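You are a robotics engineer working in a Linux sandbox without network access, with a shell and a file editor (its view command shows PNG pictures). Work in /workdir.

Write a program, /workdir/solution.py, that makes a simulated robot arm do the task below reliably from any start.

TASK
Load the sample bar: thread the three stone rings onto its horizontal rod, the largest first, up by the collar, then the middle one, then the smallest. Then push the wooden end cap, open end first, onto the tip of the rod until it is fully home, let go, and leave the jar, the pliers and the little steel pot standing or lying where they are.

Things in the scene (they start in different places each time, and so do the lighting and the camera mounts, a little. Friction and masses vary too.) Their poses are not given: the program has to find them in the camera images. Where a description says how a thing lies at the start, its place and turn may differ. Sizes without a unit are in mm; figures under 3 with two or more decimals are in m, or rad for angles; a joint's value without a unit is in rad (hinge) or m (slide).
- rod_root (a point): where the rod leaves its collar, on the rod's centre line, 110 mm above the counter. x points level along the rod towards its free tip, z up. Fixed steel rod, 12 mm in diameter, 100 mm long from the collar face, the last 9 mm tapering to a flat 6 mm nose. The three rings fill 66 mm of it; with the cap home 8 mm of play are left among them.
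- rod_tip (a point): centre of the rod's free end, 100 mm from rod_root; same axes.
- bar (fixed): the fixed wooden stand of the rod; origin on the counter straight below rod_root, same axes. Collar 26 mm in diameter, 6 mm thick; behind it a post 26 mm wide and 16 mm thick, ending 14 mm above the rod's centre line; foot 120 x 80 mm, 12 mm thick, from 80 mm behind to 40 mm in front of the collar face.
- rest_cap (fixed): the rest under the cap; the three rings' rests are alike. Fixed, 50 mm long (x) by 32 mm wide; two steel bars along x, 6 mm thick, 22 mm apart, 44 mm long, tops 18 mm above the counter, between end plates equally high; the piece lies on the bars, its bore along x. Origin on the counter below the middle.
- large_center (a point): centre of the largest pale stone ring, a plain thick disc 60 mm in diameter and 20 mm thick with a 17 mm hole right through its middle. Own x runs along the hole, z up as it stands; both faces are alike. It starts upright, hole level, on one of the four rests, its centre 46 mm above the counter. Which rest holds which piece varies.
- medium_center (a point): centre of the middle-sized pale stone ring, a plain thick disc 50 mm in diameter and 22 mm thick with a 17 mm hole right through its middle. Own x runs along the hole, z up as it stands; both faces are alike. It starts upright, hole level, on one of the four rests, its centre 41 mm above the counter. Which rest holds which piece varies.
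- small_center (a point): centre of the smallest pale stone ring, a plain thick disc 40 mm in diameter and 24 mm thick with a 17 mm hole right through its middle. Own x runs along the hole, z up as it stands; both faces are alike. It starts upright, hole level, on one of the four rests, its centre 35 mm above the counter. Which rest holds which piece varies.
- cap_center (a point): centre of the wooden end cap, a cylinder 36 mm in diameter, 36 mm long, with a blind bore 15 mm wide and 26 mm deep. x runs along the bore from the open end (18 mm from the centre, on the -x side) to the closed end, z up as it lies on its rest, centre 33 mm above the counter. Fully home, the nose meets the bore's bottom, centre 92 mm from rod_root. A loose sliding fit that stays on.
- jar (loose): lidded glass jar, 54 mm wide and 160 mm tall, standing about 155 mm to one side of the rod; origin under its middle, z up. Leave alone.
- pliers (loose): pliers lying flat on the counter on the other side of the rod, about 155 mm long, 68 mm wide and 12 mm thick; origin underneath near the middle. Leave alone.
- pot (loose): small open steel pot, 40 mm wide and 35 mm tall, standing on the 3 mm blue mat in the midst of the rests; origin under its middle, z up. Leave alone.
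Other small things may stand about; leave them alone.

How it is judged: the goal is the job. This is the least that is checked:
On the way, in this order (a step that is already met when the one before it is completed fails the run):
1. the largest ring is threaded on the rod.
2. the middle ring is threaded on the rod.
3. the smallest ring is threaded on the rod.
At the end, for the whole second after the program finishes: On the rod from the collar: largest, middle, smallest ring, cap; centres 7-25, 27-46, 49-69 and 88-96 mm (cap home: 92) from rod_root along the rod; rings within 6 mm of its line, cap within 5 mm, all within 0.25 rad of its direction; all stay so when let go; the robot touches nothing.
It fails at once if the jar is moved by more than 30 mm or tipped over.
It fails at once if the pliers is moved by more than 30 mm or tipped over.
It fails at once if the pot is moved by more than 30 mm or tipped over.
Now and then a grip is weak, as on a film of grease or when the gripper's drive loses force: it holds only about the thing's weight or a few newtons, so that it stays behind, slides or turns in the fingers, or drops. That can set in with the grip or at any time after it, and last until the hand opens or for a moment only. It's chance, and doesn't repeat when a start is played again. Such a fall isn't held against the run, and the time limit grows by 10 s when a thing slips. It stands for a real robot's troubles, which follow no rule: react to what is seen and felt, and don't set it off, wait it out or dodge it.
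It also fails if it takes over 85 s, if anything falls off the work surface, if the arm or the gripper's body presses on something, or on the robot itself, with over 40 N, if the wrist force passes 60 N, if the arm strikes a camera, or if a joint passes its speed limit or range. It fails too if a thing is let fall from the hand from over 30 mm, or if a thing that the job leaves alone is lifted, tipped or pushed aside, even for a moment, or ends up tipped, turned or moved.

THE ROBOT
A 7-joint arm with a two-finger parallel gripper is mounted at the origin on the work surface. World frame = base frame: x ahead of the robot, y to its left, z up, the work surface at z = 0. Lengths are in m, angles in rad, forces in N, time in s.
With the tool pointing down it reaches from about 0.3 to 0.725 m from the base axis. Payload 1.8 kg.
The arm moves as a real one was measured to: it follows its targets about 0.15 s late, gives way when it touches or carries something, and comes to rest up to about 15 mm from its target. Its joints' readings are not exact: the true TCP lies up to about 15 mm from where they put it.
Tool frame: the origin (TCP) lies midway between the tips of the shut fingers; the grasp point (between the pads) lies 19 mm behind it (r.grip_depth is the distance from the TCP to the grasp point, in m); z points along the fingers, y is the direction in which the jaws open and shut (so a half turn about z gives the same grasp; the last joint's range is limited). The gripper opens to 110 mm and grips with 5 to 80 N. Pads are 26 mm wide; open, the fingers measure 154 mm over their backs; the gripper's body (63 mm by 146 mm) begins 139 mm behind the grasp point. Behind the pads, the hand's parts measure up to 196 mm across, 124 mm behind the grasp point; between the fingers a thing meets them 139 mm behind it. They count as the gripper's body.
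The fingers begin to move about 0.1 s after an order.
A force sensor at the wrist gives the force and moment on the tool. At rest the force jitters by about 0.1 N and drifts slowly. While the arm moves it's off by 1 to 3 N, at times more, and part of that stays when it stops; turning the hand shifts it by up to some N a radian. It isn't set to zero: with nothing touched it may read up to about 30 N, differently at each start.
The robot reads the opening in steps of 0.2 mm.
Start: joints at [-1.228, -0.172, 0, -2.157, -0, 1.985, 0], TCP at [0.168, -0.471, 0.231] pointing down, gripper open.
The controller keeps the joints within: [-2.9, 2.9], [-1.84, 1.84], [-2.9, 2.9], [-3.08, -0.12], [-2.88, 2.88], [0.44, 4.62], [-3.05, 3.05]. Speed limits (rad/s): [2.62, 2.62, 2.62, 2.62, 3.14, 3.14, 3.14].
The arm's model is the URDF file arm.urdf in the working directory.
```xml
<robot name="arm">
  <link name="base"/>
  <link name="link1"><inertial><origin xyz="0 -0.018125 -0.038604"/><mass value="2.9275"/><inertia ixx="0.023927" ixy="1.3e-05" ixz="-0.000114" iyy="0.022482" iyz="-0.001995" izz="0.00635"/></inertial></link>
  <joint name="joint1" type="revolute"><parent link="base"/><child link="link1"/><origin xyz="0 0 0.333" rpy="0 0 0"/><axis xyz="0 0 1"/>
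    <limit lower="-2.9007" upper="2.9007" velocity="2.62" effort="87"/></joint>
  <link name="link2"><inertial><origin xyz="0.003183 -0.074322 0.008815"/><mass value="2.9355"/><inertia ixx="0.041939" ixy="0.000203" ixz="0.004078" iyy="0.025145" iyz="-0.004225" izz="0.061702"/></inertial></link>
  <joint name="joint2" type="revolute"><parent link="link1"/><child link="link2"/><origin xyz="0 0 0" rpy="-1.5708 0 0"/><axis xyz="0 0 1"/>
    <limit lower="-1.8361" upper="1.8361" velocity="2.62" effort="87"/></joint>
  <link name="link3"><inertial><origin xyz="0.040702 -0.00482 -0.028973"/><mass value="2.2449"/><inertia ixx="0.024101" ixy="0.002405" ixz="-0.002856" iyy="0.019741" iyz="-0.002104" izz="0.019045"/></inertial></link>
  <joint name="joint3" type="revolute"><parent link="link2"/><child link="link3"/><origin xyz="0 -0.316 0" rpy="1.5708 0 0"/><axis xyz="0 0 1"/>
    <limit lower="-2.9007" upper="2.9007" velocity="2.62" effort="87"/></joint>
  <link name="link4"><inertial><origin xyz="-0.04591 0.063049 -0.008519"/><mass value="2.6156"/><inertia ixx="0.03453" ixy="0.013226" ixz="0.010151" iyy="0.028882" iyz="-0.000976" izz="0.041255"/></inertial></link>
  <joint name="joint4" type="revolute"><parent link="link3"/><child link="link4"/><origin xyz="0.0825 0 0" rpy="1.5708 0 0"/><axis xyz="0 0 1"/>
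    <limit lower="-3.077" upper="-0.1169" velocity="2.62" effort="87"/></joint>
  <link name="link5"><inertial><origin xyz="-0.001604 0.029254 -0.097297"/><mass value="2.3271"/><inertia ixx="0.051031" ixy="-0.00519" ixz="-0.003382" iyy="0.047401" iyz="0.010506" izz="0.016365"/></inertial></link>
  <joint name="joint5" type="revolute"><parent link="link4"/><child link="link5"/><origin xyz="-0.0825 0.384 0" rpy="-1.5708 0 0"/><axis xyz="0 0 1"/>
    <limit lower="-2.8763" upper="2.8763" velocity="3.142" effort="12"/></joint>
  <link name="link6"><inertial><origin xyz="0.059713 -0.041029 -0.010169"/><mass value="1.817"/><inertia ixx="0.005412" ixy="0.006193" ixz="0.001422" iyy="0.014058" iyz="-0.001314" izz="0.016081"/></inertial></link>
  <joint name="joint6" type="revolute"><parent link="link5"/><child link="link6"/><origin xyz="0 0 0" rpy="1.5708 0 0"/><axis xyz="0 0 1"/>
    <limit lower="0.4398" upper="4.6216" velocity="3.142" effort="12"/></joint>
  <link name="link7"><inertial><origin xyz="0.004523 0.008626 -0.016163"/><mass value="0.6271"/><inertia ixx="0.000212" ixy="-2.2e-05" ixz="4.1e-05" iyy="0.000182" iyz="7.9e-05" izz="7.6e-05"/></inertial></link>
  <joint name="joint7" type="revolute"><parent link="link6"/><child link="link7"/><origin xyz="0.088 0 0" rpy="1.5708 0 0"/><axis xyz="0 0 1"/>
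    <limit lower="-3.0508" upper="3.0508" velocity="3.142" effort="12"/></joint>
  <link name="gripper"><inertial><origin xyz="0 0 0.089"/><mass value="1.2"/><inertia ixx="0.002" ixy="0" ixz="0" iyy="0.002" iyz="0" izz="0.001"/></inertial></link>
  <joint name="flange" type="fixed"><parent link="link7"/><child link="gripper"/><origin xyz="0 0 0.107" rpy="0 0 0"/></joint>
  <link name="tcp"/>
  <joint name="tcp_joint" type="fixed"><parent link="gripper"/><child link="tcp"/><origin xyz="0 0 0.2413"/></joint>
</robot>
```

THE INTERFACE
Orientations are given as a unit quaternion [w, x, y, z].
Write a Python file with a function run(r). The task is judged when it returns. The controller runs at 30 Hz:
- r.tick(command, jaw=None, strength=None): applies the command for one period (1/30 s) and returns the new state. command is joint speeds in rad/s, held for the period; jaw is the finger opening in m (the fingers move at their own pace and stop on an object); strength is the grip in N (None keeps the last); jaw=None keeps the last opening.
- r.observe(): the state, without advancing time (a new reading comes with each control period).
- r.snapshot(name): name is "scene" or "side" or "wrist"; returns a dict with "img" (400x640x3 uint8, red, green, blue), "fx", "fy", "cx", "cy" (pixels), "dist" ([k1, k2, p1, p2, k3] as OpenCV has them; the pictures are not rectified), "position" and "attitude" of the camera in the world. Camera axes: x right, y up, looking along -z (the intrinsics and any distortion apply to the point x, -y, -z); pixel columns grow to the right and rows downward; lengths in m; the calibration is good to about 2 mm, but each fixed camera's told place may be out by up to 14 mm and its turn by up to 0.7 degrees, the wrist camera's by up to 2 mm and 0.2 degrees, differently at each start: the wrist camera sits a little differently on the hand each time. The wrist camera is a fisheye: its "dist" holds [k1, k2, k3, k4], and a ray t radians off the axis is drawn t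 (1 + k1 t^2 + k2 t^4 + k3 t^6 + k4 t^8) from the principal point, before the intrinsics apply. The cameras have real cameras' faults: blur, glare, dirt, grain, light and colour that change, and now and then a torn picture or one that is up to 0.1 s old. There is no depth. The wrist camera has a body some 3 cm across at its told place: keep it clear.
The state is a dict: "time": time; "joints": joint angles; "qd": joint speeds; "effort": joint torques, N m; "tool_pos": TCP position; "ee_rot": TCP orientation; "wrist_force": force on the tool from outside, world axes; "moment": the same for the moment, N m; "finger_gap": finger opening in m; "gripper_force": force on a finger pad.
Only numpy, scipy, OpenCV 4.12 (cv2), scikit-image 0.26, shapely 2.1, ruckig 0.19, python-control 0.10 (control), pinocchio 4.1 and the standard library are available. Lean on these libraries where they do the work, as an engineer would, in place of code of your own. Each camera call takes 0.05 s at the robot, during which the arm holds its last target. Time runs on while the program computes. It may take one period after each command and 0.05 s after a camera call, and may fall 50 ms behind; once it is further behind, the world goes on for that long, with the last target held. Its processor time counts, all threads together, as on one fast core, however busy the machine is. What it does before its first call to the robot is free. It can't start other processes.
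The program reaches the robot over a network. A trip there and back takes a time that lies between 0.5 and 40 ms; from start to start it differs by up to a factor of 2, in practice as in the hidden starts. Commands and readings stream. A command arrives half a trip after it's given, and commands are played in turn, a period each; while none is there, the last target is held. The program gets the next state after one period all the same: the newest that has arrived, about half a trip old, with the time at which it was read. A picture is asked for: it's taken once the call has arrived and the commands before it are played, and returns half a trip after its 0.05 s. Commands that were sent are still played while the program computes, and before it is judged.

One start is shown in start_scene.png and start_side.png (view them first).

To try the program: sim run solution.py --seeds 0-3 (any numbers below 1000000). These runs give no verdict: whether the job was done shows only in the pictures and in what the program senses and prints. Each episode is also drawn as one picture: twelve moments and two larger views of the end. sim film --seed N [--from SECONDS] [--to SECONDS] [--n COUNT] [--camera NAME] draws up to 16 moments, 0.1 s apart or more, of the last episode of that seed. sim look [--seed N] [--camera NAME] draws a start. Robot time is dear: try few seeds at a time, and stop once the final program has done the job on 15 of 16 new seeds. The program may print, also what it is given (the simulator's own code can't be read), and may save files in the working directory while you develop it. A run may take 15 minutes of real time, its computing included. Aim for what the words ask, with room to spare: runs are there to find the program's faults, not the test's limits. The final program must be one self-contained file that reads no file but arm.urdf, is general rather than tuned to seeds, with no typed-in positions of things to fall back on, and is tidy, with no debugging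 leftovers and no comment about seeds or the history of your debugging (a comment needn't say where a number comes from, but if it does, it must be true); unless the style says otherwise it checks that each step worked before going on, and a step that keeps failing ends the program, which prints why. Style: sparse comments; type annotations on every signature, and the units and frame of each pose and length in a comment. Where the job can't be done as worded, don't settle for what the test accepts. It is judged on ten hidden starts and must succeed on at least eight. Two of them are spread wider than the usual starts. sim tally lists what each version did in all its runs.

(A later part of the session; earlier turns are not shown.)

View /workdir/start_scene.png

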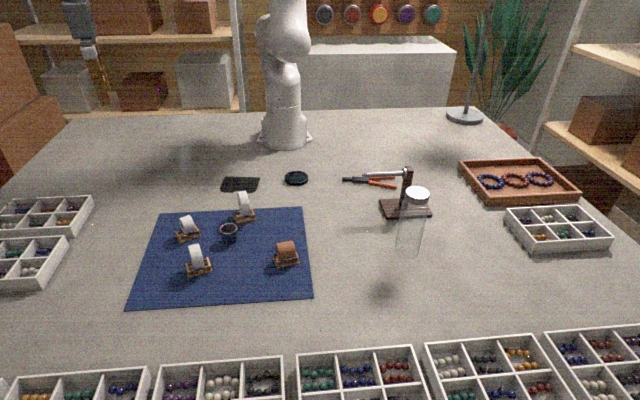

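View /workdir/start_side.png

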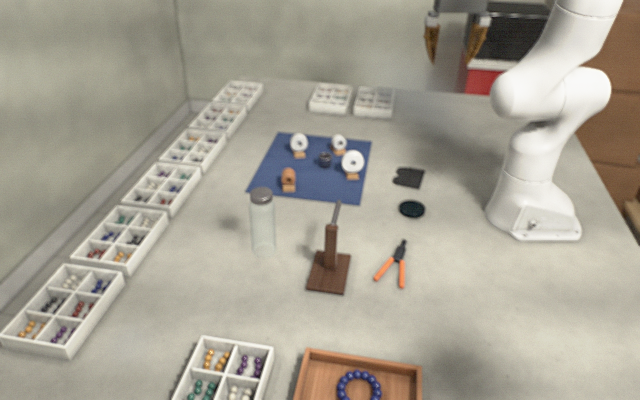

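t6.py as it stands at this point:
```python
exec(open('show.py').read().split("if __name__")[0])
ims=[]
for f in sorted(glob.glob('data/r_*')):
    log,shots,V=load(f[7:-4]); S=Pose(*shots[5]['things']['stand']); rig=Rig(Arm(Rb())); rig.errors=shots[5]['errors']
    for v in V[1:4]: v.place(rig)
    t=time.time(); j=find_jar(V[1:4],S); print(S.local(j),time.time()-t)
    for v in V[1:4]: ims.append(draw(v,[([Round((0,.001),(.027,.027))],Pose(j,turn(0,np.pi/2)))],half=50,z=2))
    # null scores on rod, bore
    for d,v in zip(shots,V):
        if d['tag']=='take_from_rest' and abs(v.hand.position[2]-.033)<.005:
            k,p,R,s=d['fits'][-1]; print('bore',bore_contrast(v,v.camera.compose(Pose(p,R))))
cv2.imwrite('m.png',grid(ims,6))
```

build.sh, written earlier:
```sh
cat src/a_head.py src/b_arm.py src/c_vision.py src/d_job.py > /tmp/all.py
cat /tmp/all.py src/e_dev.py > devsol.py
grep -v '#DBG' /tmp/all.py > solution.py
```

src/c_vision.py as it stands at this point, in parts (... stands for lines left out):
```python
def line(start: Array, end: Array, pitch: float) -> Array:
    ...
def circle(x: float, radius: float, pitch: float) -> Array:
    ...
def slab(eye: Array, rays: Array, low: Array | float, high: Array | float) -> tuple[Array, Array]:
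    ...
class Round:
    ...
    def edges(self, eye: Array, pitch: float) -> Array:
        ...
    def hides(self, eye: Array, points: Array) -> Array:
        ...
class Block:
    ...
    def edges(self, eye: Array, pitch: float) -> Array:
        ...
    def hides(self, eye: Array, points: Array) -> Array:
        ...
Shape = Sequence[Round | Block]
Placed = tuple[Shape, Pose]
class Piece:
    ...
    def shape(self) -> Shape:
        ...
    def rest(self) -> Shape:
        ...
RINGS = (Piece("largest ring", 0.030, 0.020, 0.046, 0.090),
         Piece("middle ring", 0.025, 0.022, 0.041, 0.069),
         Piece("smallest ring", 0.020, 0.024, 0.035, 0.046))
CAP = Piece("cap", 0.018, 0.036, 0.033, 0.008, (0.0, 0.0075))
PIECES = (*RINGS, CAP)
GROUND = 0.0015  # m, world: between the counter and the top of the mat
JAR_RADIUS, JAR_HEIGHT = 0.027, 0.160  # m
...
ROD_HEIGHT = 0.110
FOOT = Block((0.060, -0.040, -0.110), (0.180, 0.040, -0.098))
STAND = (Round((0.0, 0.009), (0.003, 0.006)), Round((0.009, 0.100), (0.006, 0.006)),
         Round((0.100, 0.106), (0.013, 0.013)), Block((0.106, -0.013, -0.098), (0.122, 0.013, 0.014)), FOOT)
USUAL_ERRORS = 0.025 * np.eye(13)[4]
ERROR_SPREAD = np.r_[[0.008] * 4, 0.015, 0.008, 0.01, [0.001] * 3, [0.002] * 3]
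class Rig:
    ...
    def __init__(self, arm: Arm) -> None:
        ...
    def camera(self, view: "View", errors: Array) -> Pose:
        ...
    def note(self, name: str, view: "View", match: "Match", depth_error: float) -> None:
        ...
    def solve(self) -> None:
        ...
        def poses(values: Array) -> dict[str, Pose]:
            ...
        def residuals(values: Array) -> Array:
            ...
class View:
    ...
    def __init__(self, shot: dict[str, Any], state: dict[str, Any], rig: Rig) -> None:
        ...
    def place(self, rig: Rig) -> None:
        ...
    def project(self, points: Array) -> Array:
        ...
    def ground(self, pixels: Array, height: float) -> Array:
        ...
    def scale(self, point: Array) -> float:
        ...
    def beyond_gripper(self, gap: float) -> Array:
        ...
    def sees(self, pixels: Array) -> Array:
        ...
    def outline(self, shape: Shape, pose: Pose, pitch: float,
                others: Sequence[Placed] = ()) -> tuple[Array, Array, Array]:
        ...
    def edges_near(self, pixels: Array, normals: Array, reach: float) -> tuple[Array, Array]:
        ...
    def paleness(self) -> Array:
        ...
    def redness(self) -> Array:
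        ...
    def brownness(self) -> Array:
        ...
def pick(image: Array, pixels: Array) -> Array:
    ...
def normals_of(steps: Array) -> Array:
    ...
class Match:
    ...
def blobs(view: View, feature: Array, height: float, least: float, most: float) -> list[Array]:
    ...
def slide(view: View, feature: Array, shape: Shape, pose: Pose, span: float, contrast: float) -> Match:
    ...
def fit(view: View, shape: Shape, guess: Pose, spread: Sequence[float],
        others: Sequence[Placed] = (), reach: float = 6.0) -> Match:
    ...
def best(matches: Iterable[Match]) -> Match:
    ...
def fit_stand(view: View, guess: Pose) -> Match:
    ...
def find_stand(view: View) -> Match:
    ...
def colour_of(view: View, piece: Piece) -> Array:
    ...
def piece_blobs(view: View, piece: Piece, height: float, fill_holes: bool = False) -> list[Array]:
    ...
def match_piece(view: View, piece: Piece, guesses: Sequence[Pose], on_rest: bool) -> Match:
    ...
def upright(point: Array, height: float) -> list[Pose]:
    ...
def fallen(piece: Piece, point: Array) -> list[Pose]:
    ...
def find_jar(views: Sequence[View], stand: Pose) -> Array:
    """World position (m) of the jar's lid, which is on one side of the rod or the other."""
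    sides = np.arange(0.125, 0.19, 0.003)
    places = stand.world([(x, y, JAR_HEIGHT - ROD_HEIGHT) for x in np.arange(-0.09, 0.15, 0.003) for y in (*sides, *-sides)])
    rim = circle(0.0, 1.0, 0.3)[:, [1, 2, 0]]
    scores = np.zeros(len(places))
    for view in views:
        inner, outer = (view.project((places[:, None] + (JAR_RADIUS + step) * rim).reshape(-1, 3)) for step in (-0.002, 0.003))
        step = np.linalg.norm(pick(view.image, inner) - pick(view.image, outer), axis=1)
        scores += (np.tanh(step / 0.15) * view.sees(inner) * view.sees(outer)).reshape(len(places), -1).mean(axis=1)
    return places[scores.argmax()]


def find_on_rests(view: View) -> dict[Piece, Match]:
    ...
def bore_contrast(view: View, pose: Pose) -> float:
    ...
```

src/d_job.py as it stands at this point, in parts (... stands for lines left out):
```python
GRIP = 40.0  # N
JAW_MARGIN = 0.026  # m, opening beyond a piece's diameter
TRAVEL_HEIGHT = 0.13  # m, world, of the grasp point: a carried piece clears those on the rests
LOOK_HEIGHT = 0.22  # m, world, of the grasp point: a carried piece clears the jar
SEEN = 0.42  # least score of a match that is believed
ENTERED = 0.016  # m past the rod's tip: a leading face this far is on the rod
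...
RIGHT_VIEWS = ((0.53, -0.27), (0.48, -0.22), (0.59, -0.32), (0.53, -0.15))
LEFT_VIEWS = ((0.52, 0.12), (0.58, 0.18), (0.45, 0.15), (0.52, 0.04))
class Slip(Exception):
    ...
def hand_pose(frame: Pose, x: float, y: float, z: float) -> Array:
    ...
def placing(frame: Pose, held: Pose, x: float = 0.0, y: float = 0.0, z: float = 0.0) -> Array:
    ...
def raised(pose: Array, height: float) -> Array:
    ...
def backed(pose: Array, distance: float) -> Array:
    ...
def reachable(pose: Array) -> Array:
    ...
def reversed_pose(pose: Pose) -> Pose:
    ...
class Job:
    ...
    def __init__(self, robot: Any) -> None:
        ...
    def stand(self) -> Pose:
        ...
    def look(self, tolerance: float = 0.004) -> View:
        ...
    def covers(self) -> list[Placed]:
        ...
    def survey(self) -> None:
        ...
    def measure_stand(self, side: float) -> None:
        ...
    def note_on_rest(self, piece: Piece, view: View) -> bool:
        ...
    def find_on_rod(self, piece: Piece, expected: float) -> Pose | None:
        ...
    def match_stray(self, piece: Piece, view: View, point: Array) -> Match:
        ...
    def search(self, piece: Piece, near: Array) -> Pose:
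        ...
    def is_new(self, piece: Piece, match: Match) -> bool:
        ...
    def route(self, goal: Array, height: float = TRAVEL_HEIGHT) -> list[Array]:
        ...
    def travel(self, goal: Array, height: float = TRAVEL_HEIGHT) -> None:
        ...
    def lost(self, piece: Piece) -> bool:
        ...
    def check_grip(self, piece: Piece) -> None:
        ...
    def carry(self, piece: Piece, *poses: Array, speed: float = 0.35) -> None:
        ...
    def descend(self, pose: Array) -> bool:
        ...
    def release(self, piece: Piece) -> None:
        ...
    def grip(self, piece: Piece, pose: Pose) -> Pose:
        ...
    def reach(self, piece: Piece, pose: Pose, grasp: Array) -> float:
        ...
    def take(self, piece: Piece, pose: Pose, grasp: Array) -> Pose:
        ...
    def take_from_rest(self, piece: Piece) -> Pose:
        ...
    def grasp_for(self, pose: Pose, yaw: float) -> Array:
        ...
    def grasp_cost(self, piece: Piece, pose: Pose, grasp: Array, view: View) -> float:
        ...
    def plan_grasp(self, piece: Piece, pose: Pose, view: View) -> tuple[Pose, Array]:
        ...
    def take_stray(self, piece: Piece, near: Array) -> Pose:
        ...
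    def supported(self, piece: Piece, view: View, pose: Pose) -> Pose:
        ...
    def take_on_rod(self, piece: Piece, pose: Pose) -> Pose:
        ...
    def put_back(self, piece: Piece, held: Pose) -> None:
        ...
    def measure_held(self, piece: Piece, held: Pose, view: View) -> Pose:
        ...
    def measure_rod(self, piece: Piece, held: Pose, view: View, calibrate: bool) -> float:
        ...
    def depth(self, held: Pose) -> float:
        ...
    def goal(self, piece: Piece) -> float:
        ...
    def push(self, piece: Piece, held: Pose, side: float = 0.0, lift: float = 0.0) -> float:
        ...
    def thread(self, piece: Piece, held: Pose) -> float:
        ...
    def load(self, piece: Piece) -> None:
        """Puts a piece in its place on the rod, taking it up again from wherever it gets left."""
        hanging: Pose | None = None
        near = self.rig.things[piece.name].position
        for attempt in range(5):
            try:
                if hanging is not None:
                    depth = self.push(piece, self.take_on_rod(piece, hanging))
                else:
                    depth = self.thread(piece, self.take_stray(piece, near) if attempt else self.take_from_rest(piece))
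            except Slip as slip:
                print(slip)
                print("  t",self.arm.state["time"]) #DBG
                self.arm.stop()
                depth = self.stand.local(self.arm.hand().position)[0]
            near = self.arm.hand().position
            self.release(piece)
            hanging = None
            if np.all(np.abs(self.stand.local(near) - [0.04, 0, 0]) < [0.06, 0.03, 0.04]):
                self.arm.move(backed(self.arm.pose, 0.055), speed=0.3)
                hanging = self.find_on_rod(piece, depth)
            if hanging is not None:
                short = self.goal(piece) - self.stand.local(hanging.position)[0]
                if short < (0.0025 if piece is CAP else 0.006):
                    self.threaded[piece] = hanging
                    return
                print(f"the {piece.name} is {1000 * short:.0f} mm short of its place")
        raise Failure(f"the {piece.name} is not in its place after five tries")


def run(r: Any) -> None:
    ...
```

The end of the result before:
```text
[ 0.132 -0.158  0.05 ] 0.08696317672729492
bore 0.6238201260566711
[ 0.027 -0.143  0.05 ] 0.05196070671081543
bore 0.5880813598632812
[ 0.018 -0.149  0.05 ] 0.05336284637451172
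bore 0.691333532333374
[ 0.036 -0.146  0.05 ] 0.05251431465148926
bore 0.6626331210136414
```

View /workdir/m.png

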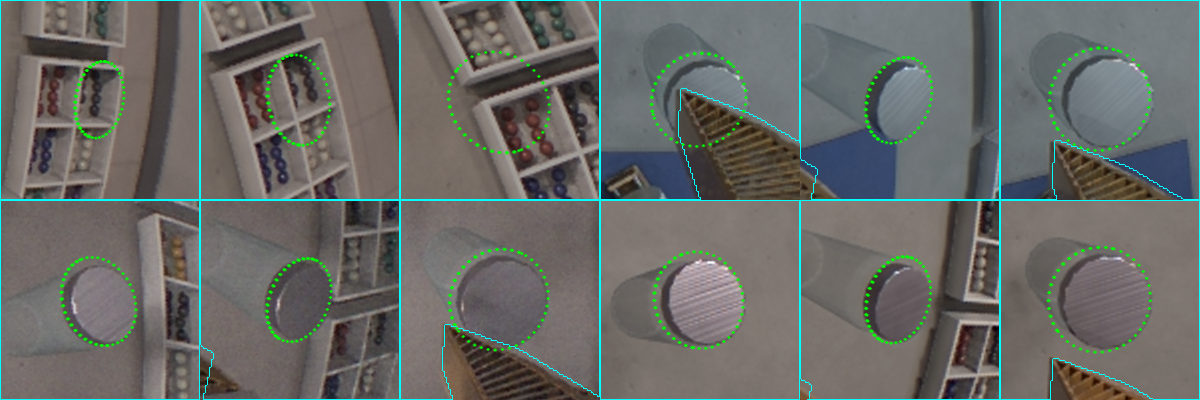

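```bash
cd /workdir; python3 - <<'E'
v=open('src/c_vision.py').read()
i=v.index("    for view in views:\n        inner"); j=v.index("    return places[scores")
v=v[:i]+'''    for view in views:
        core, inner, outer = (view.project((places[:, None] + radius * rim).reshape(-1, 3)).reshape(len(places), -1, 2)
                              for radius in (0.011, 0.019, 0.027))
        lid = pick(view.image, core).mean(axis=1, keepdims=True)
        inside, outside = (np.tanh(np.linalg.norm(pick(view.image, ring) - lid, axis=2) / 0.25) for ring in (inner, outer))
        scores += ((outside - inside) * view.sees(inner) * view.sees(outer)).mean(axis=1)
'''+v[j:]
v=v.replace("np.arange(0.125, 0.19, 0.003)","np.arange(0.125, 0.19, 0.004)").replace("np.arange(-0.09, 0.15, 0.003)","np.arange(-0.07, 0.13, 0.004)")
open('src/c_vision.py','w').write(v)
E
python3 t6.py; sh build.sh
```

View /workdir/m.png

```text
[ 0.014 -0.153  0.05 ] 0.04957151412963867
bore 0.6238201260566711
[ 0.058 -0.181  0.05 ] 0.041249990463256836
bore 0.5880813598632812
[ 0.014 -0.153  0.05 ] 0.042807579040527344
bore 0.691333532333374
[ 0.034 -0.153  0.05 ] 0.04318380355834961
bore 0.6626331210136414
```

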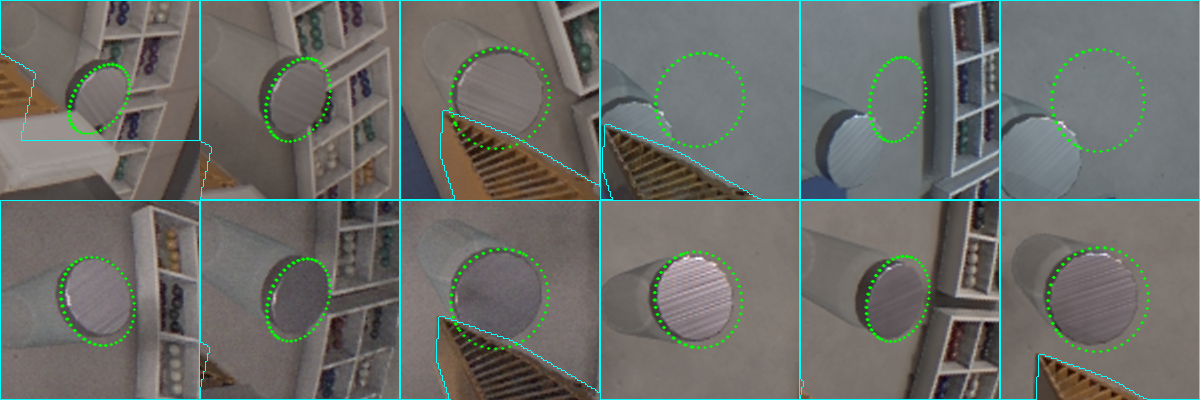

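```bash
cd /workdir; python3 - <<'E'
v=open('src/c_vision.py').read()
i=v.index("    for view in views:\n        core"); j=v.index("    return places[scores")
v=v[:i]+'''    for view in views:
        smooth = cv2.GaussianBlur(view.image.mean(axis=2), (0, 0), 1.0)
        slope = np.hypot(*(cv2.Sobel(smooth, cv2.CV_32F, i, 1 - i, scale=0.125) for i in (0, 1)))
        edges = cv2.blur(np.tanh(slope / 0.04), (3, 3)) * view.clear
        for radius, weight in ((0.0235, 1.0), (0.016, -0.5), (0.009, -0.5)):
            pixels = view.project((places[:, None] + radius * rim).reshape(-1, 3))
            scores += weight * pick(edges, pixels).reshape(len(places), -1).mean(axis=1)
'''+v[j:]
v=v.replace("np.arange(0.125, 0.19, 0.004)","np.arange(0.125, 0.19, 0.003)").replace("np.arange(-0.07, 0.13, 0.004)","np.arange(-0.07, 0.13, 0.003)")
open('src/c_vision.py','w').write(v)
E
python3 t6.py; sh build.sh; sim run devsol.py --seeds 10-15 > out.txt; cat out.txt
```

```text
[ 0.017 -0.152  0.05 ] 0.11208319664001465
bore 0.6238201260566711
[ 0.026 -0.149  0.05 ] 0.07467222213745117
bore 0.5880813598632812
[ 0.017 -0.152  0.05 ] 0.07210755348205566
bore 0.691333532333374
[ 0.035 -0.149  0.05 ] 0.07179713249206543
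bore 0.6626331210136414
seed 10: ran (55.33 s, 1.22 s of it while the program computed)
  peaks (forces smoothed over 0.04 s; joint_speed as a share of its limit): {'wrist_N': 8.34, 'joint_speed': 0.66}
  printed:
    log 172337900
    found [('cap', 0.76, array([ 0.552, -0.07 ,  0.033]), 1.85), ('largest ring', 0.88, array([ 0.479, -0.245,  0.047]), 1.82), ('middle ring', 0.81, array([ 0.466, -0.087,  0.041]), 1.34), ('smallest ring', 0.88, array([ 0.575, -0.228,  0.035]), 2.14)]
     rest 0.75 [ 0.2  0.  -0.2]
     rest 0.75 [-0.1  0.1  0.2]
     rest 0.68 [0.  0.  0.2]
     rest 0.77 [ 0. -0.  0.]
    stand 0.49 [0.559 0.201 0.109] 1.26
     cal 0.58 [-0.   1.7  1.4]
     cal 0.6 [  1.1   3.6 -10.5]
    jar [ 0.065 -0.158  0.05 ]
     rest 0.82 [-0.3 -1.9  1.6]
     grip 0.0572 40.0
     held 0.56 [ 0.3  0.  -0. ] [0.3 1.8 1.4] -0.001 0.017
     rod 0.48 [-0.5  0.6 -0. ] [ 1. -8.  0. 23. -6. -9.]
     push 88.0 [90.3  0.6  0. ] peak [2.1 0.5 0.7] at [88.   0.9 -0.8]
     held 0.68 [-0.1  1.9  0.1] [1.1 2.2 0.3] -0.001 0.011
     on rod 0.6 [88.7  0.4 -2.5] 0.01 t 21.225
     rest 0.85 [ 1.4 -0.6 -0.2]
     grip 0.0473 39.9
     held 0.56 [-0.3  0.  -0. ] [-0.1  0.3  1.2] 0.0 0.011
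     rod 0.55 [-0.5  0.3 -0. ] [-1. -5. -2. 25. -8. -6.]
     push 66.2 [65.1  0.3  0. ] peak [0.8 0.6 0.7] at [66.2  0.4 -0.3]
     held 0.75 [-0.5  0.4  0. ] [0.2 2.1 0.3] 0.0 0.015
     on rod 0.69 [66.2  0.3 -2.5] -0.03 t 31.9667
     rest 0.79 [-1.4  0.2 -0.3]
     grip 0.037 40.0
     held 0.62 [-0.   0.   0.2] [0.7 0.2 0.9] -0.0 0.023
     rod 0.54 [-0.4  0.2 -0. ] [ 1. -5.  2. 24. -9. -4.]
     push 43.5 [42.4  0.2  0. ] peak [1.  0.6 0.5] at [43.5 -0.1 -0. ]
     held 0.78 [0.4 0.3 0.2] [1.  0.2 0.5] -0.0 0.001
     on rod 0.64 [43.9  0.2 -2.5] -0.0 t 43.35
     rest 0.62 [ 0.9 -0.8  1.5]
     bore 0.68
     grip 0.0324 40.0
     held 0.72 [0.2 0.  0.1] [-0.7  0.6 -0.8] -0.0 0.02
     rod 0.49 [-0.4  0.2 -0. ] [-0. -7.  1. 24. -9. -3.]
     push 7.5 [13.3  0.2  0. ] peak [5.3 0.5 2.1] at [7.5 0.2 0.2]
     held 0.71 [-0.3  0.5  0.2] [-0.3  0.8 -0.3] -0.0 0.007
     on rod 0.74 [ 5.7  0.1 -1.5] -0.06 t 53.9833
    Done: the three rings and the cap are on the rod.
seed 11: ran (59.21 s, 1.32 s of it while the program computed)
  peaks (forces smoothed over 0.04 s; joint_speed as a share of its limit): {'wrist_N': 9.3, 'joint_speed': 0.68}
  printed:
    log 172340104
    found [('cap', 0.74, array([ 0.651, -0.211,  0.035]), 1.85), ('largest ring', 0.92, array([ 0.522, -0.266,  0.046]), 1.38), ('middle ring', 0.93, array([ 0.54 , -0.154,  0.042]), 1.3), ('smallest ring', 0.75, array([ 0.433, -0.077,  0.035]), 2.04)]
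     rest 0.63 [-0.2  3.5 -0. ]
     rest 0.88 [-0.  -0.   0.3]
     rest 0.94 [ 0.1 -0.   0.3]
     rest 0.78 [-0.1 -0.   0.1]
    stand 0.57 [0.523 0.288 0.108] 1.16
     cal 0.53 [-2.7  2.4  1.8]
     cal 0.46 [ 0.   1.3 -6.8]
    jar [ 0.017 -0.149  0.05 ]
     rest 0.81 [0.3 0.6 0.1]
     grip 0.0572 40.0
     held 0.62 [0.1 0.  0.1] [-0.8  1.  -1.4] -0.001 -0.011
     rod 0.52 [-0.5  0.2 -0. ] [  3.  -1.   2.  28. -12. -15.]
     push 88.0 [90.1  0.2  0. ] peak [1.  0.5 0.4] at [88.   0.4 -1. ]
     held 0.61 [-0.2  0.8  0.1] [-0.2  1.3  0.3] -0.001 0.001
     on rod 0.62 [87.8  0.4 -2.5] 0.0 t 21.875
     rest 0.82 [-0.5 -0.1 -0.7]
     grip 0.0473 39.9
     held 0.6 [ 0.2  0.  -0. ] [-1.3  1.8 -2.7] -0.0 0.002
     rod 0.49 [-0.7  0.1 -0. ] [  4.  -0.   2.  28. -12. -15.]
     push 66.9 [65.1  0.1  0. ] peak [0.9 0.5 0.4] at [66.9  0.  -0.3]
     held 0.67 [-0.2  1.5 -0. ] [-0.3  2.  -1.3] -0.0 -0.004
     on rod 0.74 [67.1  0.5 -2.5] -0.01 t 33.9583
     rest 0.74 [-1.6 -2.2  0.8]
     grip 0.037 40.8
     held 0.56 [0.2 0.  0.5] [-0.2 -0.3  0.4] -0.001 0.01
     rod 0.54 [-1.1  0.1 -0. ] [  3.   0.  -1.  27. -10. -11.]
     push 44.0 [42.4  0.1  0. ] peak [1.  0.7 0.5] at [44.  -0.   0.1]
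     held 0.59 [-0.1 -0.3  0.5] [ 1.1 -0.4  1.3] -0.001 -0.0
     on rod 0.76 [44.   0.5 -2.5] -0.01 t 44.8583
     rest 0.64 [-0.6 -3.6 -0.4]
     bore 0.51
     grip 0.0324 40.0
     held 0.68 [0.4 0.  0.3] [-1.   0.7 -1.6] -0.001 0.008
     rod 0.53 [-0.6  0.1 -0. ] [  6.  -3.   3.  28. -10. -11.]
     push 7.4 [14.1  0.1  0. ] peak [5.7 0.5 1.3] at [ 7.4  0.  -0.7]
     held 0.59 [-0.1  0.5  0.4] [-0.6  0.7 -0.9] -0.001 -0.018
     on rod 0.69 [ 5.9  0.2 -1.5] -0.05 t 57.8583
    Done: the three rings and the cap are on the rod.
seed 12: ran (53.53 s, 1.26 s of it while the program computed)
  peaks (forces smoothed over 0.04 s; joint_speed as a share of its limit): {'wrist_N': 9.17, 'joint_speed': 0.49}
  printed:
    log 172337831
    found [('cap', 0.79, array([ 0.441, -0.175,  0.034]), 1.31), ('largest ring', 0.86, array([ 0.579, -0.124,  0.047]), 1.42), ('middle ring', 0.91, array([ 0.55 , -0.026,  0.041]), 1.37), ('smallest ring', 0.88, array([ 0.649, -0.04 ,  0.035]), 1.62)]
     rest 0.73 [-0.1  0.3  0.2]
     rest 0.76 [ 0.1 -0.   0.4]
     rest 0.82 [-0.1 -0.  -0.1]
     rest 0.76 [ 0.1 -0.   0.1]
    stand 0.64 [0.409 0.138 0.112] 1.28
     cal 0.66 [-0.4 -1.4  2.7]
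     cal 0.65 [-0.1  0.6 -1.7]
    jar [ 0.089 -0.158  0.05 ]
     rest 0.86 [-0.6  1.4 -0.5]
     grip 0.0572 41.0
     held 0.71 [-0.   0.   0.3] [-1.   1.5 -1.9] 0.0 -0.011
     rod 0.62 [-0.6 -0.  -0.1] [  9.   3.  -1.  28.  -2. -11.]
     push 89.0 [90.1 -0.   0. ] peak [1.5 0.6 0.9] at [89.   0.1 -0.7]
     held 0.72 [-0.2  1.3  0.3] [-1.1  1.8 -1.7] 0.0 -0.008
     on rod 0.76 [89.4  0.  -2.5] 0.0 t 19.4583
     rest 0.79 [-0.4  0.1 -1.8]
     grip 0.0473 39.2
     held 0.7 [-0.2  0.   0.4] [-0.9  1.1 -4. ] 0.0 -0.003
     rod 0.66 [-0.8 -0.1 -0. ] [  9.   2.  -2.  27.  -3. -10.]
     push 66.6 [67.  -0.1  0. ] peak [0.9 0.6 1. ] at [66.6  0.   0. ]
     held 0.75 [0.5 0.8 0.1] [1.9 0.5 1.6] 0.0 0.019
     on rod 0.73 [66.4  0.4 -2.5] 0.03 t 29.9
     rest 0.83 [-0.3  0.5 -0.6]
     grip 0.0352 39.3
     held 0.74 [-0.1  0.   0.6] [-0.8  1.2 -0.8] 0.0 -0.006
     rod 0.67 [-0.8  0.  -0. ] [  8.   1.  -1.  27.  -3. -10.]
     push 43.9 [42.4  0.   0. ] peak [0.6 0.6 0.5] at [43.9 -0.1 -0.2]
     held 0.73 [-0.2  1.1  0.6] [-1.1  1.1 -1.6] 0.0 -0.019
     on rod 0.78 [43.9  0.2 -2.5] 0.0 t 41.0417
     rest 0.72 [ 0.6  0.6 -0.9]
     bore 0.58
     grip 0.0314 40.0
     held 0.67 [-0.  0. -0.] [-1.2  1.3 -3.1] 0.0 -0.003
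     rod 0.61 [-0.8  0.  -0. ] [ 10.   1.   1.  27.  -3. -10.]
     push 7.8 [13.9  0.   0. ] peak [5.6 0.5 1.6] at [ 7.8 -0.1 -0.6]
     held 0.64 [-0.1  1.  -0.1] [-1.2  1.4 -2.9] 0.0 -0.016
     on rod 0.72 [ 6.5  0.1 -1.5] -0.08 t 52.1667
    Done: the three rings and the cap are on the rod.
seed 13: ran (56.43 s, 1.27 s of it while the program computed)
  peaks (forces smoothed over 0.04 s; joint_speed as a share of its limit): {'wrist_N': 7.68, 'joint_speed': 0.51}
  printed:
    log 172336926
    found [('cap', 0.74, array([ 0.503, -0.039,  0.033]), 1.7), ('largest ring', 0.89, array([ 0.633, -0.151,  0.047]), 0.63), ('middle ring', 0.89, array([ 0.557, -0.197,  0.043]), 1.77), ('smallest ring', 0.86, array([ 0.444, -0.247,  0.035]), 1.76)]
     rest 0.71 [ 0.1  0.1 -0.1]
     rest 0.87 [ 0.2 -0.1  0.6]
     rest 0.78 [-0.1 -0.   0.7]
     rest 0.75 [ 0.1 -0.1 -0.2]
    stand 0.56 [0.526 0.249 0.102] 1.35
     cal 0.71 [-5.5  0.2  3. ]
     cal 0.61 [-2.4  1.  -2.4]
    jar [ 0.092 -0.164  0.05 ]
     rest 0.82 [ 1.1  1.1 -0.1]
     grip 0.0557 41.9
     held 0.7 [ 0.  -0.   0.4] [-1.  -0.1 -3. ] -0.0 0.009
     rod 0.56 [-1.4  0.4 -0. ] [ 9. 10. -1. 24. -4. -8.]
     push 89.9 [90.3  0.4  0. ] peak [0.7 0.5 0.4] at [89.9  0.3 -0.4]
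     held 0.79 [ 0.2 -0.4  0.2] [-0.8  0.  -2.4] -0.0 0.01
     on rod 0.84 [89.1  0.2 -2.5] 0.01 t 20.05
     rest 0.84 [-0.7  0.4 -1.7]
     grip 0.0453 39.5
     held 0.68 [-0.  -0.   0.3] [-1.   0.3 -2.9] 0.001 0.014
     rod 0.57 [-1.6  0.2 -0. ] [ 9. 10.  1. 24. -6. -8.]
     push 66.0 [65.5  0.2  0. ] peak [0.8 0.7 0.6] at [66.   0.4 -0.3]
     held 0.84 [0.2 0.  0.2] [-0.1  0.1 -2.6] 0.001 -0.023
     on rod 0.82 [67.   0.  -2.5] -0.04 t 32.125
     rest 0.75 [-0.4 -0.1 -0.7]
     grip 0.0352 39.4
     held 0.65 [-0.   0.   0.4] [-0.3  0.2 -1.3] 0.0 0.022
     rod 0.62 [-1.5  0.2 -0. ] [ 9. 10.  1. 24. -6. -8.]
     push 44.1 [42.9  0.2  0. ] peak [0.7 0.4 0.7] at [44.1  0.1 -0.1]
     held 0.76 [0.3 0.1 0.3] [ 0.8 -0.3 -0.4] 0.0 -0.007
     on rod 0.92 [44.5 -0.3 -2.5] -0.0 t 44.3417
     rest 0.63 [-0.4  0.2 -1.6]
     bore 0.74
     grip 0.0314 40.0
     held 0.52 [-0.1 -0.   0.2] [-1.1  0.4 -3.8] 0.001 0.02
     rod 0.56 [-1.3  0.1 -0. ] [ 9. 10.  1. 24. -6. -8.]
     push 7.7 [13.6  0.1  0. ] peak [5.  0.8 2.1] at [ 7.7  0.3 -0.4]
     held 0.62 [0.2 0.1 0. ] [-0.2 -0.2 -2.1] 0.001 -0.006
     on rod 0.55 [ 6.  -0.2 -1.5] -0.06 t 55.075
    Done: the three rings and the cap are on the rod.
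seed 14: ran (55.58 s, 0.93 s of it while the program computed)
  peaks (forces smoothed over 0.04 s; joint_speed as a share of its limit): {'wrist_N': 8.92, 'joint_speed': 0.54}
  printed:
    log 173366149
    found [('cap', 0.69, array([ 0.528, -0.139,  0.034]), 0.91), ('largest ring', 0.89, array([ 0.574, -0.28 ,  0.047]), 1.84), ('middle ring', 0.82, array([ 0.642, -0.118,  0.042]), 1.47), ('smallest ring', 0.85, array([ 0.54 , -0.016,  0.035]), 1.37)]
     rest 0.69 [ 0.7  0.2 -0.2]
     rest 0.89 [-0.1 -0.   0.3]
     rest 0.74 [ 0.  -0.1  0.3]
     rest 0.74 [-0.1  0.   0. ]
    stand 0.59 [0.506 0.275 0.11 ] 1.86
     cal 0.56 [-0.7  0.4  1.5]
     cal 0.67 [-0.3  1.7 -0.3]
    jar [ 0.026 -0.161  0.05 ]
     rest 0.82 [0.1 0.2 0.1]
     grip 0.0572 40.5
     held 0.73 [0.1 0.  0.3] [-0.7  1.1 -1.3] 0.0 -0.005
     rod 0.6 [-0.7  0.  -0. ] [ 4.  3. -4. 27. -5. -7.]
     push 88.5 [90.2  0.   0. ] peak [1.2 0.5 0.4] at [88.5  0.1 -0.3]
     held 0.67 [-0.1  1.   0.3] [-0.6  1.  -1. ] 0.0 -0.009
     on rod 0.71 [88.9  0.  -2.5] -0.0 t 21.0
     rest 0.74 [-0.4  0.6 -0.6]
     grip 0.0473 41.3
     held 0.71 [-0.3  0.   0.4] [-1.9  1.  -2.8] 0.001 -0.007
     rod 0.57 [-0.5 -0.  -0. ] [ 3.  2. -5. 25. -6. -7.]
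     push 66.7 [66.8 -0.   0. ] peak [1.5 0.5 0.5] at [66.7 -0.3  0.2]
     held 0.75 [-0.6  0.7  0.3] [0.6 1.  2.3] 0.001 0.026
     on rod 0.77 [66.8  0.1 -2.5] 0.02 t 32.5083
     rest 0.68 [-0.5  0.4  0. ]
     grip 0.037 40.2
     held 0.72 [-0.3  0.   0.2] [-1.4  1.6 -2.3] 0.001 -0.007
     rod 0.57 [-0.4  0.  -0. ] [ 3.  1. -5. 23. -6. -6.]
     push 44.6 [43.3  0.   0. ] peak [0.8 0.4 0.4] at [44.6  0.   0.5]
     held 0.65 [-0.5  1.4  0.1] [-0.3  1.8  0.2] 0.001 0.009
     on rod 0.72 [44.6 -0.1 -2.5] -0.0 t 42.725
     rest 0.56 [-0.6  0.9 -0.6]
     bore 0.81
     grip 0.0324 40.0
     held 0.63 [-0.2  0.   0.2] [-1.   0.4 -1.4] 0.001 0.003
     rod 0.59 [-0.4  0.1 -0. ] [ 3. -0. -4. 22. -7. -6.]
     push 8.1 [14.4  0.1  0. ] peak [5.1 0.4 1.1] at [ 8.1 -0.1  0. ]
     held 0.53 [-0.3  0.2  0.2] [-0.6  0.2 -0.8] 0.001 -0.025
     on rod 0.74 [ 6.3  0.  -1.5] -0.09 t 54.2167
    Done: the three rings and the cap are on the rod.
seed 15: ran (55.16 s, 1.21 s of it while the program computed)
  peaks (forces smoothed over 0.04 s; joint_speed as a share of its limit): {'wrist_N': 9.1, 'joint_speed': 0.74}
  printed:
    log 173407744
    found [('cap', 0.73, array([ 0.577, -0.013,  0.033]), 2.13), ('largest ring', 0.94, array([ 0.451, -0.13 ,  0.049]), 1.34), ('middle ring', 0.85, array([ 0.554, -0.223,  0.041]), 2.22), ('smallest ring', 0.85, array([ 0.482, -0.263,  0.036]), 1.83)]
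     rest 0.67 [ 0.1 -0.1 -0.3]
     rest 0.87 [0.1 0.5 1. ]
     rest 0.8 [ 0.   0.  -0.1]
     rest 0.75 [-0.1  0.2  0.2]
    stand 0.61 [0.553 0.199 0.113] 1.17
     cal 0.62 [1.3 1.5 2.9]
     cal 0.65 [1.3 1.7 2.5]
    jar [ 0.098 -0.152  0.05 ]
     rest 0.77 [-0.3  0.3  0.8]
     grip 0.0572 43.0
     held 0.75 [ 0.   0.  -0.2] [-1.1  2.1 -1.4] -0.0 -0.005
     rod 0.67 [-0.2 -0.  -0. ] [  2.  -3.  -7.  29.  -1. -12.]
     push 89.0 [90.1 -0.   0. ] peak [0.7 0.5 0.7] at [89.   0.1 -0.6]
     held 0.64 [-0.5  2.  -0.1] [-1.2  2.4 -1.2] -0.0 -0.007
     on rod 0.68 [89.1 -0.2 -2.5] 0.0 t 19.6833
     rest 0.82 [-1.5  1.3 -0.9]
     grip 0.0471 42.2
     held 0.75 [0.2 0.  0.2] [-0.9  1.6 -2.5] -0.001 0.004
     rod 0.63 [-0.1  0.1 -0. ] [  3.  -2.  -6.  27.  -3. -11.]
     push 66.6 [65.5  0.1  0. ] peak [0.6 0.6 0.6] at [66.6  0.1 -0.3]
     held 0.68 [0.1 1.3 0.1] [-0.6  1.9 -2.1] -0.001 -0.014
     on rod 0.7 [67.  -0.3 -2.5] -0.0 t 31.3583
     rest 0.87 [0.1 0.3 0.2]
     grip 0.037 41.3
     held 0.67 [0.1 0.  0.2] [0.4 0.1 0.6] -0.0 0.014
     rod 0.63 [-0.4  0.  -0. ] [  3.  -3.  -6.  27.  -4. -10.]
     push 44.9 [44.  0.  0.] peak [0.9 0.3 0.5] at [44.9 -0.1 -0.2]
     held 0.69 [0.2 0.1 0.2] [-0.   2.2 -0.6] -0.0 -0.003
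     on rod 0.72 [44.9  0.3 -2.5] -0.0 t 43.375
     rest 0.77 [-1.2  1.7 -0.6]
     bore 0.45
     grip 0.0324 40.0
     held 0.69 [0.2 0.  0.2] [-0.1  0.3 -0.9] -0.0 0.021
     rod 0.61 [-1.6  0.  -0. ] [  6.  -2.  -2.  27.  -4. -11.]
     push 7.9 [14.6  0.   0.1] peak [5.9 0.6 2. ] at [ 7.9 -0.1 -0.4]
      wide 0.5 0.51
     held 0.5 [0.3 0.2 0.2] [-0.2  0.4 -1.2] -0.0 -0.004
     on rod 0.7 [ 6.3  0.2 -1.5] -0.07 t 53.8083
    Done: the three rings and the cap are on the rod.
seed 10 drawn, picture: /workdir/pics/film_17_10.png
seed 11 drawn, picture: /workdir/pics/film_17_11.png
seed 12 drawn, picture: /workdir/pics/film_17_12.png
seed 13 drawn, picture: /workdir/pics/film_17_13.png
seed 14 drawn, picture: /workdir/pics/film_17_14.png
seed 15 drawn, picture: /workdir/pics/film_17_15.png
6 run
```

```bash
cd /workdir; sed -i 's/0.0025 if piece is CAP/0.0032 if piece is CAP/' src/d_job.py; sh build.sh
cat > mkinj.sh <<'E'
# usage: mkinj.sh name "{piece_index:(mode,value)}"
cat devsol.py > inj_$1.py
cat >> inj_$1.py <<F

_PLAN=$2; _left=[0,None]
def inject(s,j,k):
    job=s.job; i=len(job.threaded)
    if _left[0]>0:
        _left[0]-=1; return _left[1],k
    if i in _PLAN and j==0.0 and s.last['gripper_force']>20:
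        mode,val=_PLAN[i]; p=job.arm.hand().position; x=job.stand.local(p)[0]; r0=job.rig.things[PIECES[i].name].position
        if (mode=='z' and p[2]-r0[2]>val) or (mode in('x','slide') and x>val and p[2]>.1):
            del _PLAN[i]; _left[:]=[2 if mode=='slide' else 9,2*PIECES[i].radius+(.0 if mode=='slide' else .004)]; print('INJECT',i,mode,val,s.last['time'])
    return j,k
F
E
sh mkinj.sh a "{0:('x',-0.13),2:('z',0.002)}"; sh mkinj.sh b "{1:('x',-0.03),3:('x',-0.12)}"; sh mkinj.sh c "{0:('x',0.03),2:('x',-0.2)}"; sh mkinj.sh d "{0:('z',0.05),3:('x',-0.002)}"
(sim run inj_a.py --seeds 20; sim run inj_b.py --seeds 21; sim run inj_c.py --seeds 22; sim run inj_d.py --seeds 23) > out.txt; grep -v '^     \(rest\|cal\)\|found' out.txt
```

```text
seed 20: ran (81.05 s, 1.37 s of it while the program computed)
  peaks (forces smoothed over 0.04 s; joint_speed as a share of its limit): {'wrist_N': 9.47, 'joint_speed': 0.74}
  printed:
    log 174872391
    stand 0.63 [0.526 0.156 0.111] 1.58
    jar [ 0.032 -0.152  0.05 ]
     grip 0.0572 40.1
    INJECT 0 x -0.13 14.675
    the largest ring is not in the hand
      t 15.2083
     on rod 0.22 [-18.3  -1.3  -2.5] -0.02 t 16.975
     on rod 0.24 [-9.6 -1.  -2.5] 0.01 t 17.1667
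     search [(0.98, array([0.529, 0.106, 0.01 ]), 1.56), (0.42, array([0.514, 0.274, 0.031]), 0.01), (0.39, array([0.52 , 0.238, 0.033]), 0.06), (0.27, array([0.363, 0.006, 0.031]), -0.02), (0.18, array([0.334, 0.209, 0.03 ]), 0.03), (0.17, array([0.5  , 0.345, 0.03 ]), -0.1)] t 18.55
     stray 0.99 [0.529  0.1055 0.0097] -2.38 1.54
     support [0.5289 0.1054 0.0087] 1.54 [np.float64(0.012487372938290274)]
     grasp [0.5291 0.1058 0.0125] [ 0.524  0.097  0.027 -2.086  0.592] t 19.775
     grip 0.0561 40.0
     held 0.75 [  0.3  -0.  -17.2] [  1.6   0.  -19. ] 0.948 0.961
     rod 0.69 [-0.5  0.  -0. ] [ 7. -2.  1. 28. -9. -7.]
     push 87.6 [90.1  0.   0. ] peak [3.3 0.6 1.3] at [87.6 -0.6 -0.5]
     held 0.73 [  1.8  -0.1 -17.5] [  1.3   0.2 -18.9] 0.948 0.94
     on rod 0.77 [88.8 -0.3 -2.4] -0.02 t 37.2
     grip 0.0473 39.4
     held 0.76 [0.1 0.  0.8] [-1.5  0.6 -2.6] 0.0 -0.003
     rod 0.66 [-0.7  0.1 -0. ] [  9.   1.   3.  27. -10.  -8.]
     push 65.7 [65.1  0.1  0. ] peak [0.7 0.5 0.7] at [65.7 -0.1  0. ]
     held 0.73 [-0.2  0.3  0.8] [-1.1  0.6 -2.2] 0.0 -0.034
     on rod 0.82 [66.2  0.1 -2.5] -0.01 t 48.5167
     grip 0.037 39.2
    INJECT 2 z 0.002 52.65
    the smallest ring is not in the hand
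      t 53.1833
     search [(0.97, array([ 0.53 , -0.088,  0.012]), 1.36), (0.73, array([ 0.592, -0.047,  0.021]), -0.09), (0.52, array([ 0.518, -0.255,  0.023]), 0.2), (0.45, array([0.509, 0.293, 0.021]), -0.24), (0.33, array([ 0.375, -0.128,  0.021]), 0.0), (0.13, array([0.366, 0.001, 0.013]), 1.51)] t 55.1833
     stray 0.98 [ 0.5316 -0.0851  0.0141] -1.49 1.54
     support [ 0.5318 -0.0851  0.0148] 1.52 [np.float64(0.01445420399540924)]
     grasp [ 0.5317 -0.0852  0.0145] [ 0.539 -0.079  0.027  0.758  0.645] t 56.5333
     grip 0.0365 40.0
     held 0.79 [ -1.    0.  -15.2] [ -1.4   0.2 -15.9] 0.951 0.92
     rod 0.63 [-0.1  0.1 -0. ] [ 10.   2.   4.  27. -10.  -8.]
     push 43.6 [42.3  0.1  0. ] peak [0.7 0.4 0.5] at [43.6  0.   0.4]
     held 0.61 [ -1.1   0.1 -15.2] [ -1.5   0.2 -15.7] 0.951 0.936
     on rod 0.69 [43.6 -0.5 -2.5] -0.02 t 68.3583
     bore 0.55
     grip 0.0324 40.0
     held 0.72 [-0.2  0.   0.1] [-0.8  0.3 -2.4] -0.0 0.016
     rod 0.56 [-0.6  0.  -0. ] [ 9.  1.  2. 27. -9. -8.]
     push 7.7 [14.4  0.   0. ] peak [5.4 0.5 1.4] at [ 7.7  0.  -0.1]
     held 0.58 [0.  0.1 0. ] [-0.7  0.3 -2.2] -0.0 -0.019
     on rod 0.74 [ 6.   0.2 -1.5] -0.08 t 79.6917
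    Done: the three rings and the cap are on the rod.
seed 20 drawn, picture: /workdir/pics/film_18_20.png
1 run
seed 21: ran (83.76 s, 1.34 s of it while the program computed)
  peaks (forces smoothed over 0.04 s; joint_speed as a share of its limit): {'wrist_N': 8.67, 'joint_speed': 0.75}
  printed:
    log 176254189
    stand 0.74 [0.432 0.113 0.112] 1.21
    jar [ 0.041 -0.152  0.05 ]
     grip 0.0572 46.5
     held 0.62 [0.2 0.  0.4] [-0.3  1.2  0.1] -0.001 0.008
     rod 0.57 [-1.  -0.1 -0. ] [ 8.  2. -2. 29. -5. -9.]
     push 88.8 [90.1 -0.1  0. ] peak [1.4 0.5 0.7] at [88.8 -0.  -0.8]
     held 0.81 [-0.1  1.2  0.4] [-0.3  1.3  0.6] -0.001 0.009
     on rod 0.78 [89.1 -0.1 -2.5] 0.01 t 19.9583
     grip 0.0473 39.2
    INJECT 1 x -0.03 26.9917
    the middle ring is not in the hand
      t 27.7583
     search [(0.8, array([0.455, 0.085, 0.026]), -0.02), (0.52, array([0.479, 0.231, 0.028]), -0.31), (0.51, array([0.655, 0.122, 0.025]), 0.12), (0.44, array([ 0.377, -0.04 ,  0.026]), 0.12), (0.28, array([ 0.34 , -0.084,  0.027]), 0.03), (0.19, array([ 0.362, -0.156,  0.012]), 1.45)] t 29.8167
     stray 0.66 [0.4557 0.0832 0.0264] 1.8 0.07
     support [0.4557 0.0832 0.026 ] 0.07 [np.float64(0.027194834550814295)]
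     grasp [0.4557 0.0833 0.0272] [0.456 0.083 0.027 1.804 0.   ] t 31.2
     grip 0.0471 40.0
     held 0.61 [-0.4  0.   0.4] [-0.   1.2 -3.1] 0.069 0.028
     rod 0.66 [-0.7 -0.1 -0. ] [ 7.  1. -1. 27. -8. -7.]
     push 66.8 [67.3 -0.1  0.1] peak [1.6 0.7 1.8] at [66.8 -0.4  0.4]
     held 0.78 [0.9 0.9 0.1] [2.5 1.2 1.9] 0.069 0.088
     on rod 0.72 [67.1 -0.  -2.5] -0.03 t 40.1583
     grip 0.0352 39.3
     held 0.5 [0.1 0.  0.8] [-0.9 -0.2 -0.5] -0.001 0.031
     rod 0.64 [-1. -0. -0.] [ 9.  2.  1. 27. -8. -9.]
     push 43.7 [42.3 -0.   0. ] peak [0.8 0.9 0.5] at [43.7 -0.1 -0.2]
     held 0.57 [-0.3 -0.3  0.9] [ 0.1 -0.   0.6] -0.001 -0.005
     on rod 0.58 [44.1  0.1 -2.5] 0.0 t 50.9667
     bore 0.99
    no bore at this end of the cap; looking at the other
     bore 1.04
     bore 1.02
     grip 0.0314 40.0
    INJECT 3 x -0.12 66.5583
    the cap is not in the hand
      t 67.625
     search [(0.87, array([ 0.38 , -0.014,  0.019]), -1.47), (0.64, array([ 0.448, -0.072,  0.021]), 0.29), (0.5, array([ 0.583, -0.111,  0.02 ]), 0.08), (0.49, array([0.324, 0.178, 0.02 ]), 0.1), (0.45, array([0.5 , 0.25, 0.02]), -0.07), (0.4, array([0.467, 0.262, 0.02 ]), -0.03)] t 69.675
     stray 0.85 [ 0.3801 -0.0139  0.0185] 3.05 -1.45
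     support [ 0.3801 -0.0141  0.0165] -1.44 [np.float64(0.021662658389002578)]
     grasp [ 0.3804 -0.0136  0.0217] [ 0.38  -0.019  0.026  1.492 -0.821] t 71.125
     grip 0.0322 39.7
     held 0.63 [ 0.   0.  -6.6] [-1.9  1.6 -9.6] -0.749 -0.762
     rod 0.47 [-1.6 -0.2 -0.1] [  2.   0.  -2.  27. -10.  -7.]
     push 9.7 [16.8 -0.2  0.5] peak [5.4 0.6 2.8] at [9.7 0.2 1. ]
     held 0.55 [-0.7  1.3 -6.6] [-1.1  0.2 -6.9] -0.749 -0.768
     on rod 0.7 [ 6.9  0.4 -1.4] 0.06 t 82.4
    Done: the three rings and the cap are on the rod.
seed 21 drawn, picture: /workdir/pics/film_19_21.png
1 run
seed 22: ran (67.07 s, 1.32 s of it while the program computed)
  peaks (forces smoothed over 0.04 s; joint_speed as a share of its limit): {'wrist_N': 16.1, 'joint_speed': 0.67}
  printed:
    log 177749806
    stand 0.51 [0.493 0.201 0.113] 1.69
    jar [ 0.083 -0.158  0.05 ]
     grip 0.0572 39.9
     held 0.54 [0.4 0.  0.2] [0.4 1.2 1.3] -0.001 0.011
     rod 0.56 [0.5 0.  0. ] [ 2. -1.  2. 25.  2. -4.]
    INJECT 0 x 0.03 16.7583
    the largest ring is not in the hand
      t 17.2917
     on rod 0.14 [79.8 -0.1 -2.5] -0.04 t 19.025
     on rod 0.63 [37.3 -0.3 -2.5] 0.0 t 19.1833
    the largest ring is 53 mm short of its place
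     grip 0.0572 40.0
     push 90.2 [90.   0.  -1.6] peak [1.2 0.6 2.4] at [90.2  0.5 -2.1]
     on rod 0.67 [90.5 -0.3 -2.5] 0.01 t 24.3
     grip 0.0471 40.0
     held 0.6 [-0.3  0.   0.4] [-0.7  1.2  0.2] 0.0 0.015
     rod 0.59 [0.3 0.  0. ] [ 1.  1.  1. 24.  0. -4.]
     push 65.3 [65.3  0.   0. ] peak [0.8 0.5 0.6] at [65.3 -0.1  0. ]
     held 0.79 [-0.6  1.1  0.5] [-0.2  1.2 -0. ] 0.0 0.001
     on rod 0.7 [66.  -0.9 -2.5] -0.01 t 36.275
     grip 0.037 40.0
    INJECT 2 x -0.2 42.075
    the smallest ring is not in the hand
      t 42.6083
     search [(0.74, array([0.556, 0.094, 0.022]), 0.14), (0.68, array([ 0.456, -0.089,  0.019]), -0.04), (0.46, array([0.476, 0.261, 0.023]), 0.04), (0.42, array([0.491, 0.339, 0.021]), 0.12), (0.42, array([ 0.712, -0.065,  0.022]), 0.07), (0.27, array([0.351, 0.025, 0.021]), 0.11)] t 44.575
     stray 0.88 [0.555  0.0944 0.0218] 1.76 0.07
     support [0.5547 0.0958 0.023 ] -0.01 [np.float64(0.021621459762906914)]
     grasp [0.5547 0.0957 0.0216] [0.555 0.096 0.024 1.751 0.   ] t 45.9
     grip 0.037 42.1
     held 0.59 [-0.1 -0.  -1.7] [-1.1 -0.1 -2.8] -0.01 0.044
     rod 0.63 [0.4 0.  0. ] [-1.  2.  1. 24.  0. -6.]
     push 44.0 [42.9  0.   0. ] peak [0.9 0.5 1.3] at [44.  -0.4  0.4]
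     held 0.78 [-0.6 -0.2 -1.7] [-0.2  1.8 -3. ] -0.01 -0.012
     on rod 0.75 [44.1 -0.2 -2.5] -0.0 t 54.25
     bore 0.44
     grip 0.0324 40.0
     held 0.64 [0.1 0.  0.3] [-0.2  0.8 -1.9] 0.0 0.072
     rod 0.58 [0.2 0.2 0. ] [-2.  3.  0. 25. -0. -7.]
     push 8.4 [14.6  0.2  0.8] peak [5.4 0.7 2.2] at [ 8.4 -0.2  0.9]
     held 0.64 [0.5 0.6 0.2] [-0.1  0.7 -1.3] 0.072 0.075
     on rod 0.73 [ 7.  -0.2 -1.5] -0.09 t 65.7167
    Done: the three rings and the cap are on the rod.
seed 22 drawn, picture: /workdir/pics/film_20_22.png
1 run
seed 23: ran (71.78 s, 1.58 s of it while the program computed)
  peaks (forces smoothed over 0.04 s; joint_speed as a share of its limit): {'wrist_N': 5.28, 'joint_speed': 0.59}
  printed:
    log 178979024
    stand 0.53 [0.433 0.284 0.108] 1.22
    jar [ 0.032 -0.155  0.05 ]
     grip 0.0572 42.6
    INJECT 0 z 0.05 13.8667
    the largest ring is not in the hand
      t 14.4
     search [(0.51, array([ 0.455, -0.234,  0.032]), -0.03), (0.4, array([ 0.38 , -0.115,  0.03 ]), -0.18), (0.33, array([ 0.493, -0.112,  0.032]), -0.01), (0.32, array([ 0.651, -0.349,  0.031]), -0.1), (0.24, array([ 0.617, -0.251,  0.031]), 0.04), (0.19, array([ 0.275, -0.058,  0.011]), 1.46)] t 16.4
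     stray 0.58 [ 0.458  -0.2357  0.0331] 3.02 0.08
     support [ 0.4576 -0.235   0.0377] 0.08 [0.046]
     grasp [ 0.4568 -0.2344  0.046 ] [ 0.457 -0.234  0.046 -0.121  0.   ] t 22.0333
     grip 0.0024 0.0
    the largest ring is not in the hand
      t 27.6833
     search [(0.53, array([ 0.461, -0.238,  0.032]), 0.01), (0.45, array([ 0.381, -0.122,  0.031]), 0.21), (0.44, array([ 0.381, -0.176,  0.03 ]), 0.21), (0.43, array([ 0.28 , -0.083,  0.028]), -0.28), (0.42, array([ 0.381, -0.047,  0.031]), 0.21), (0.21, array([0.536, 0.036, 0.032]), -0.13)] t 30.55
     stray 0.59 [ 0.458  -0.236   0.0333] 3.03 0.06
     support [ 0.4577 -0.2352  0.0388] 0.06 [0.046]
     grasp [ 0.457  -0.2348  0.046 ] [ 0.457 -0.235  0.046 -0.105  0.   ] t 36.1417
     grip 0.0024 0.0
    the largest ring is not in the hand
      t 41.7917
     search [(0.52, array([ 0.462, -0.238,  0.032]), -0.03), (0.45, array([ 0.381, -0.122,  0.031]), 0.21), (0.43, array([ 0.381, -0.059,  0.031]), 0.21), (0.43, array([ 0.28 , -0.083,  0.028]), -0.28), (0.4, array([ 0.381, -0.173,  0.03 ]), -0.21), (0.22, array([0.509, 0.036, 0.031]), -0.12)] t 44.6583
     stray 0.59 [ 0.4544 -0.2355  0.0327] -0.12 -0.05
     support [ 0.4542 -0.2349  0.0372] -0.05 [0.046]
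     grasp [ 0.4535 -0.2344  0.046 ] [ 0.454 -0.234  0.046 -0.126  0.   ] t 50.225
     grip 0.0024 0.0
    the largest ring is not in the hand
      t 55.8417
     search [(0.52, array([ 0.462, -0.238,  0.033]), 0.03), (0.46, array([ 0.381, -0.122,  0.031]), 0.2), (0.42, array([ 0.38 , -0.058,  0.029]), -0.2), (0.32, array([ 0.279, -0.084,  0.028]), -0.26), (0.21, array([0.538, 0.035, 0.031]), -0.17), (0.21, array([0.507, 0.037, 0.031]), -0.11)] t 58.7083
     stray 0.6 [ 0.4582 -0.236   0.0331] 3.02 0.06
     support [ 0.4578 -0.2351  0.039 ] 0.06 [0.046]
     grasp [ 0.4572 -0.2347  0.046 ] [ 0.457 -0.235  0.046 -0.113  0.   ] t 64.2917
     grip 0.0024 0.0
    the largest ring is not in the hand
      t 69.9833
    Stopped: the largest ring is not in its place after five tries.
seed 23 drawn, picture: /workdir/pics/film_21_23.png
1 run
```

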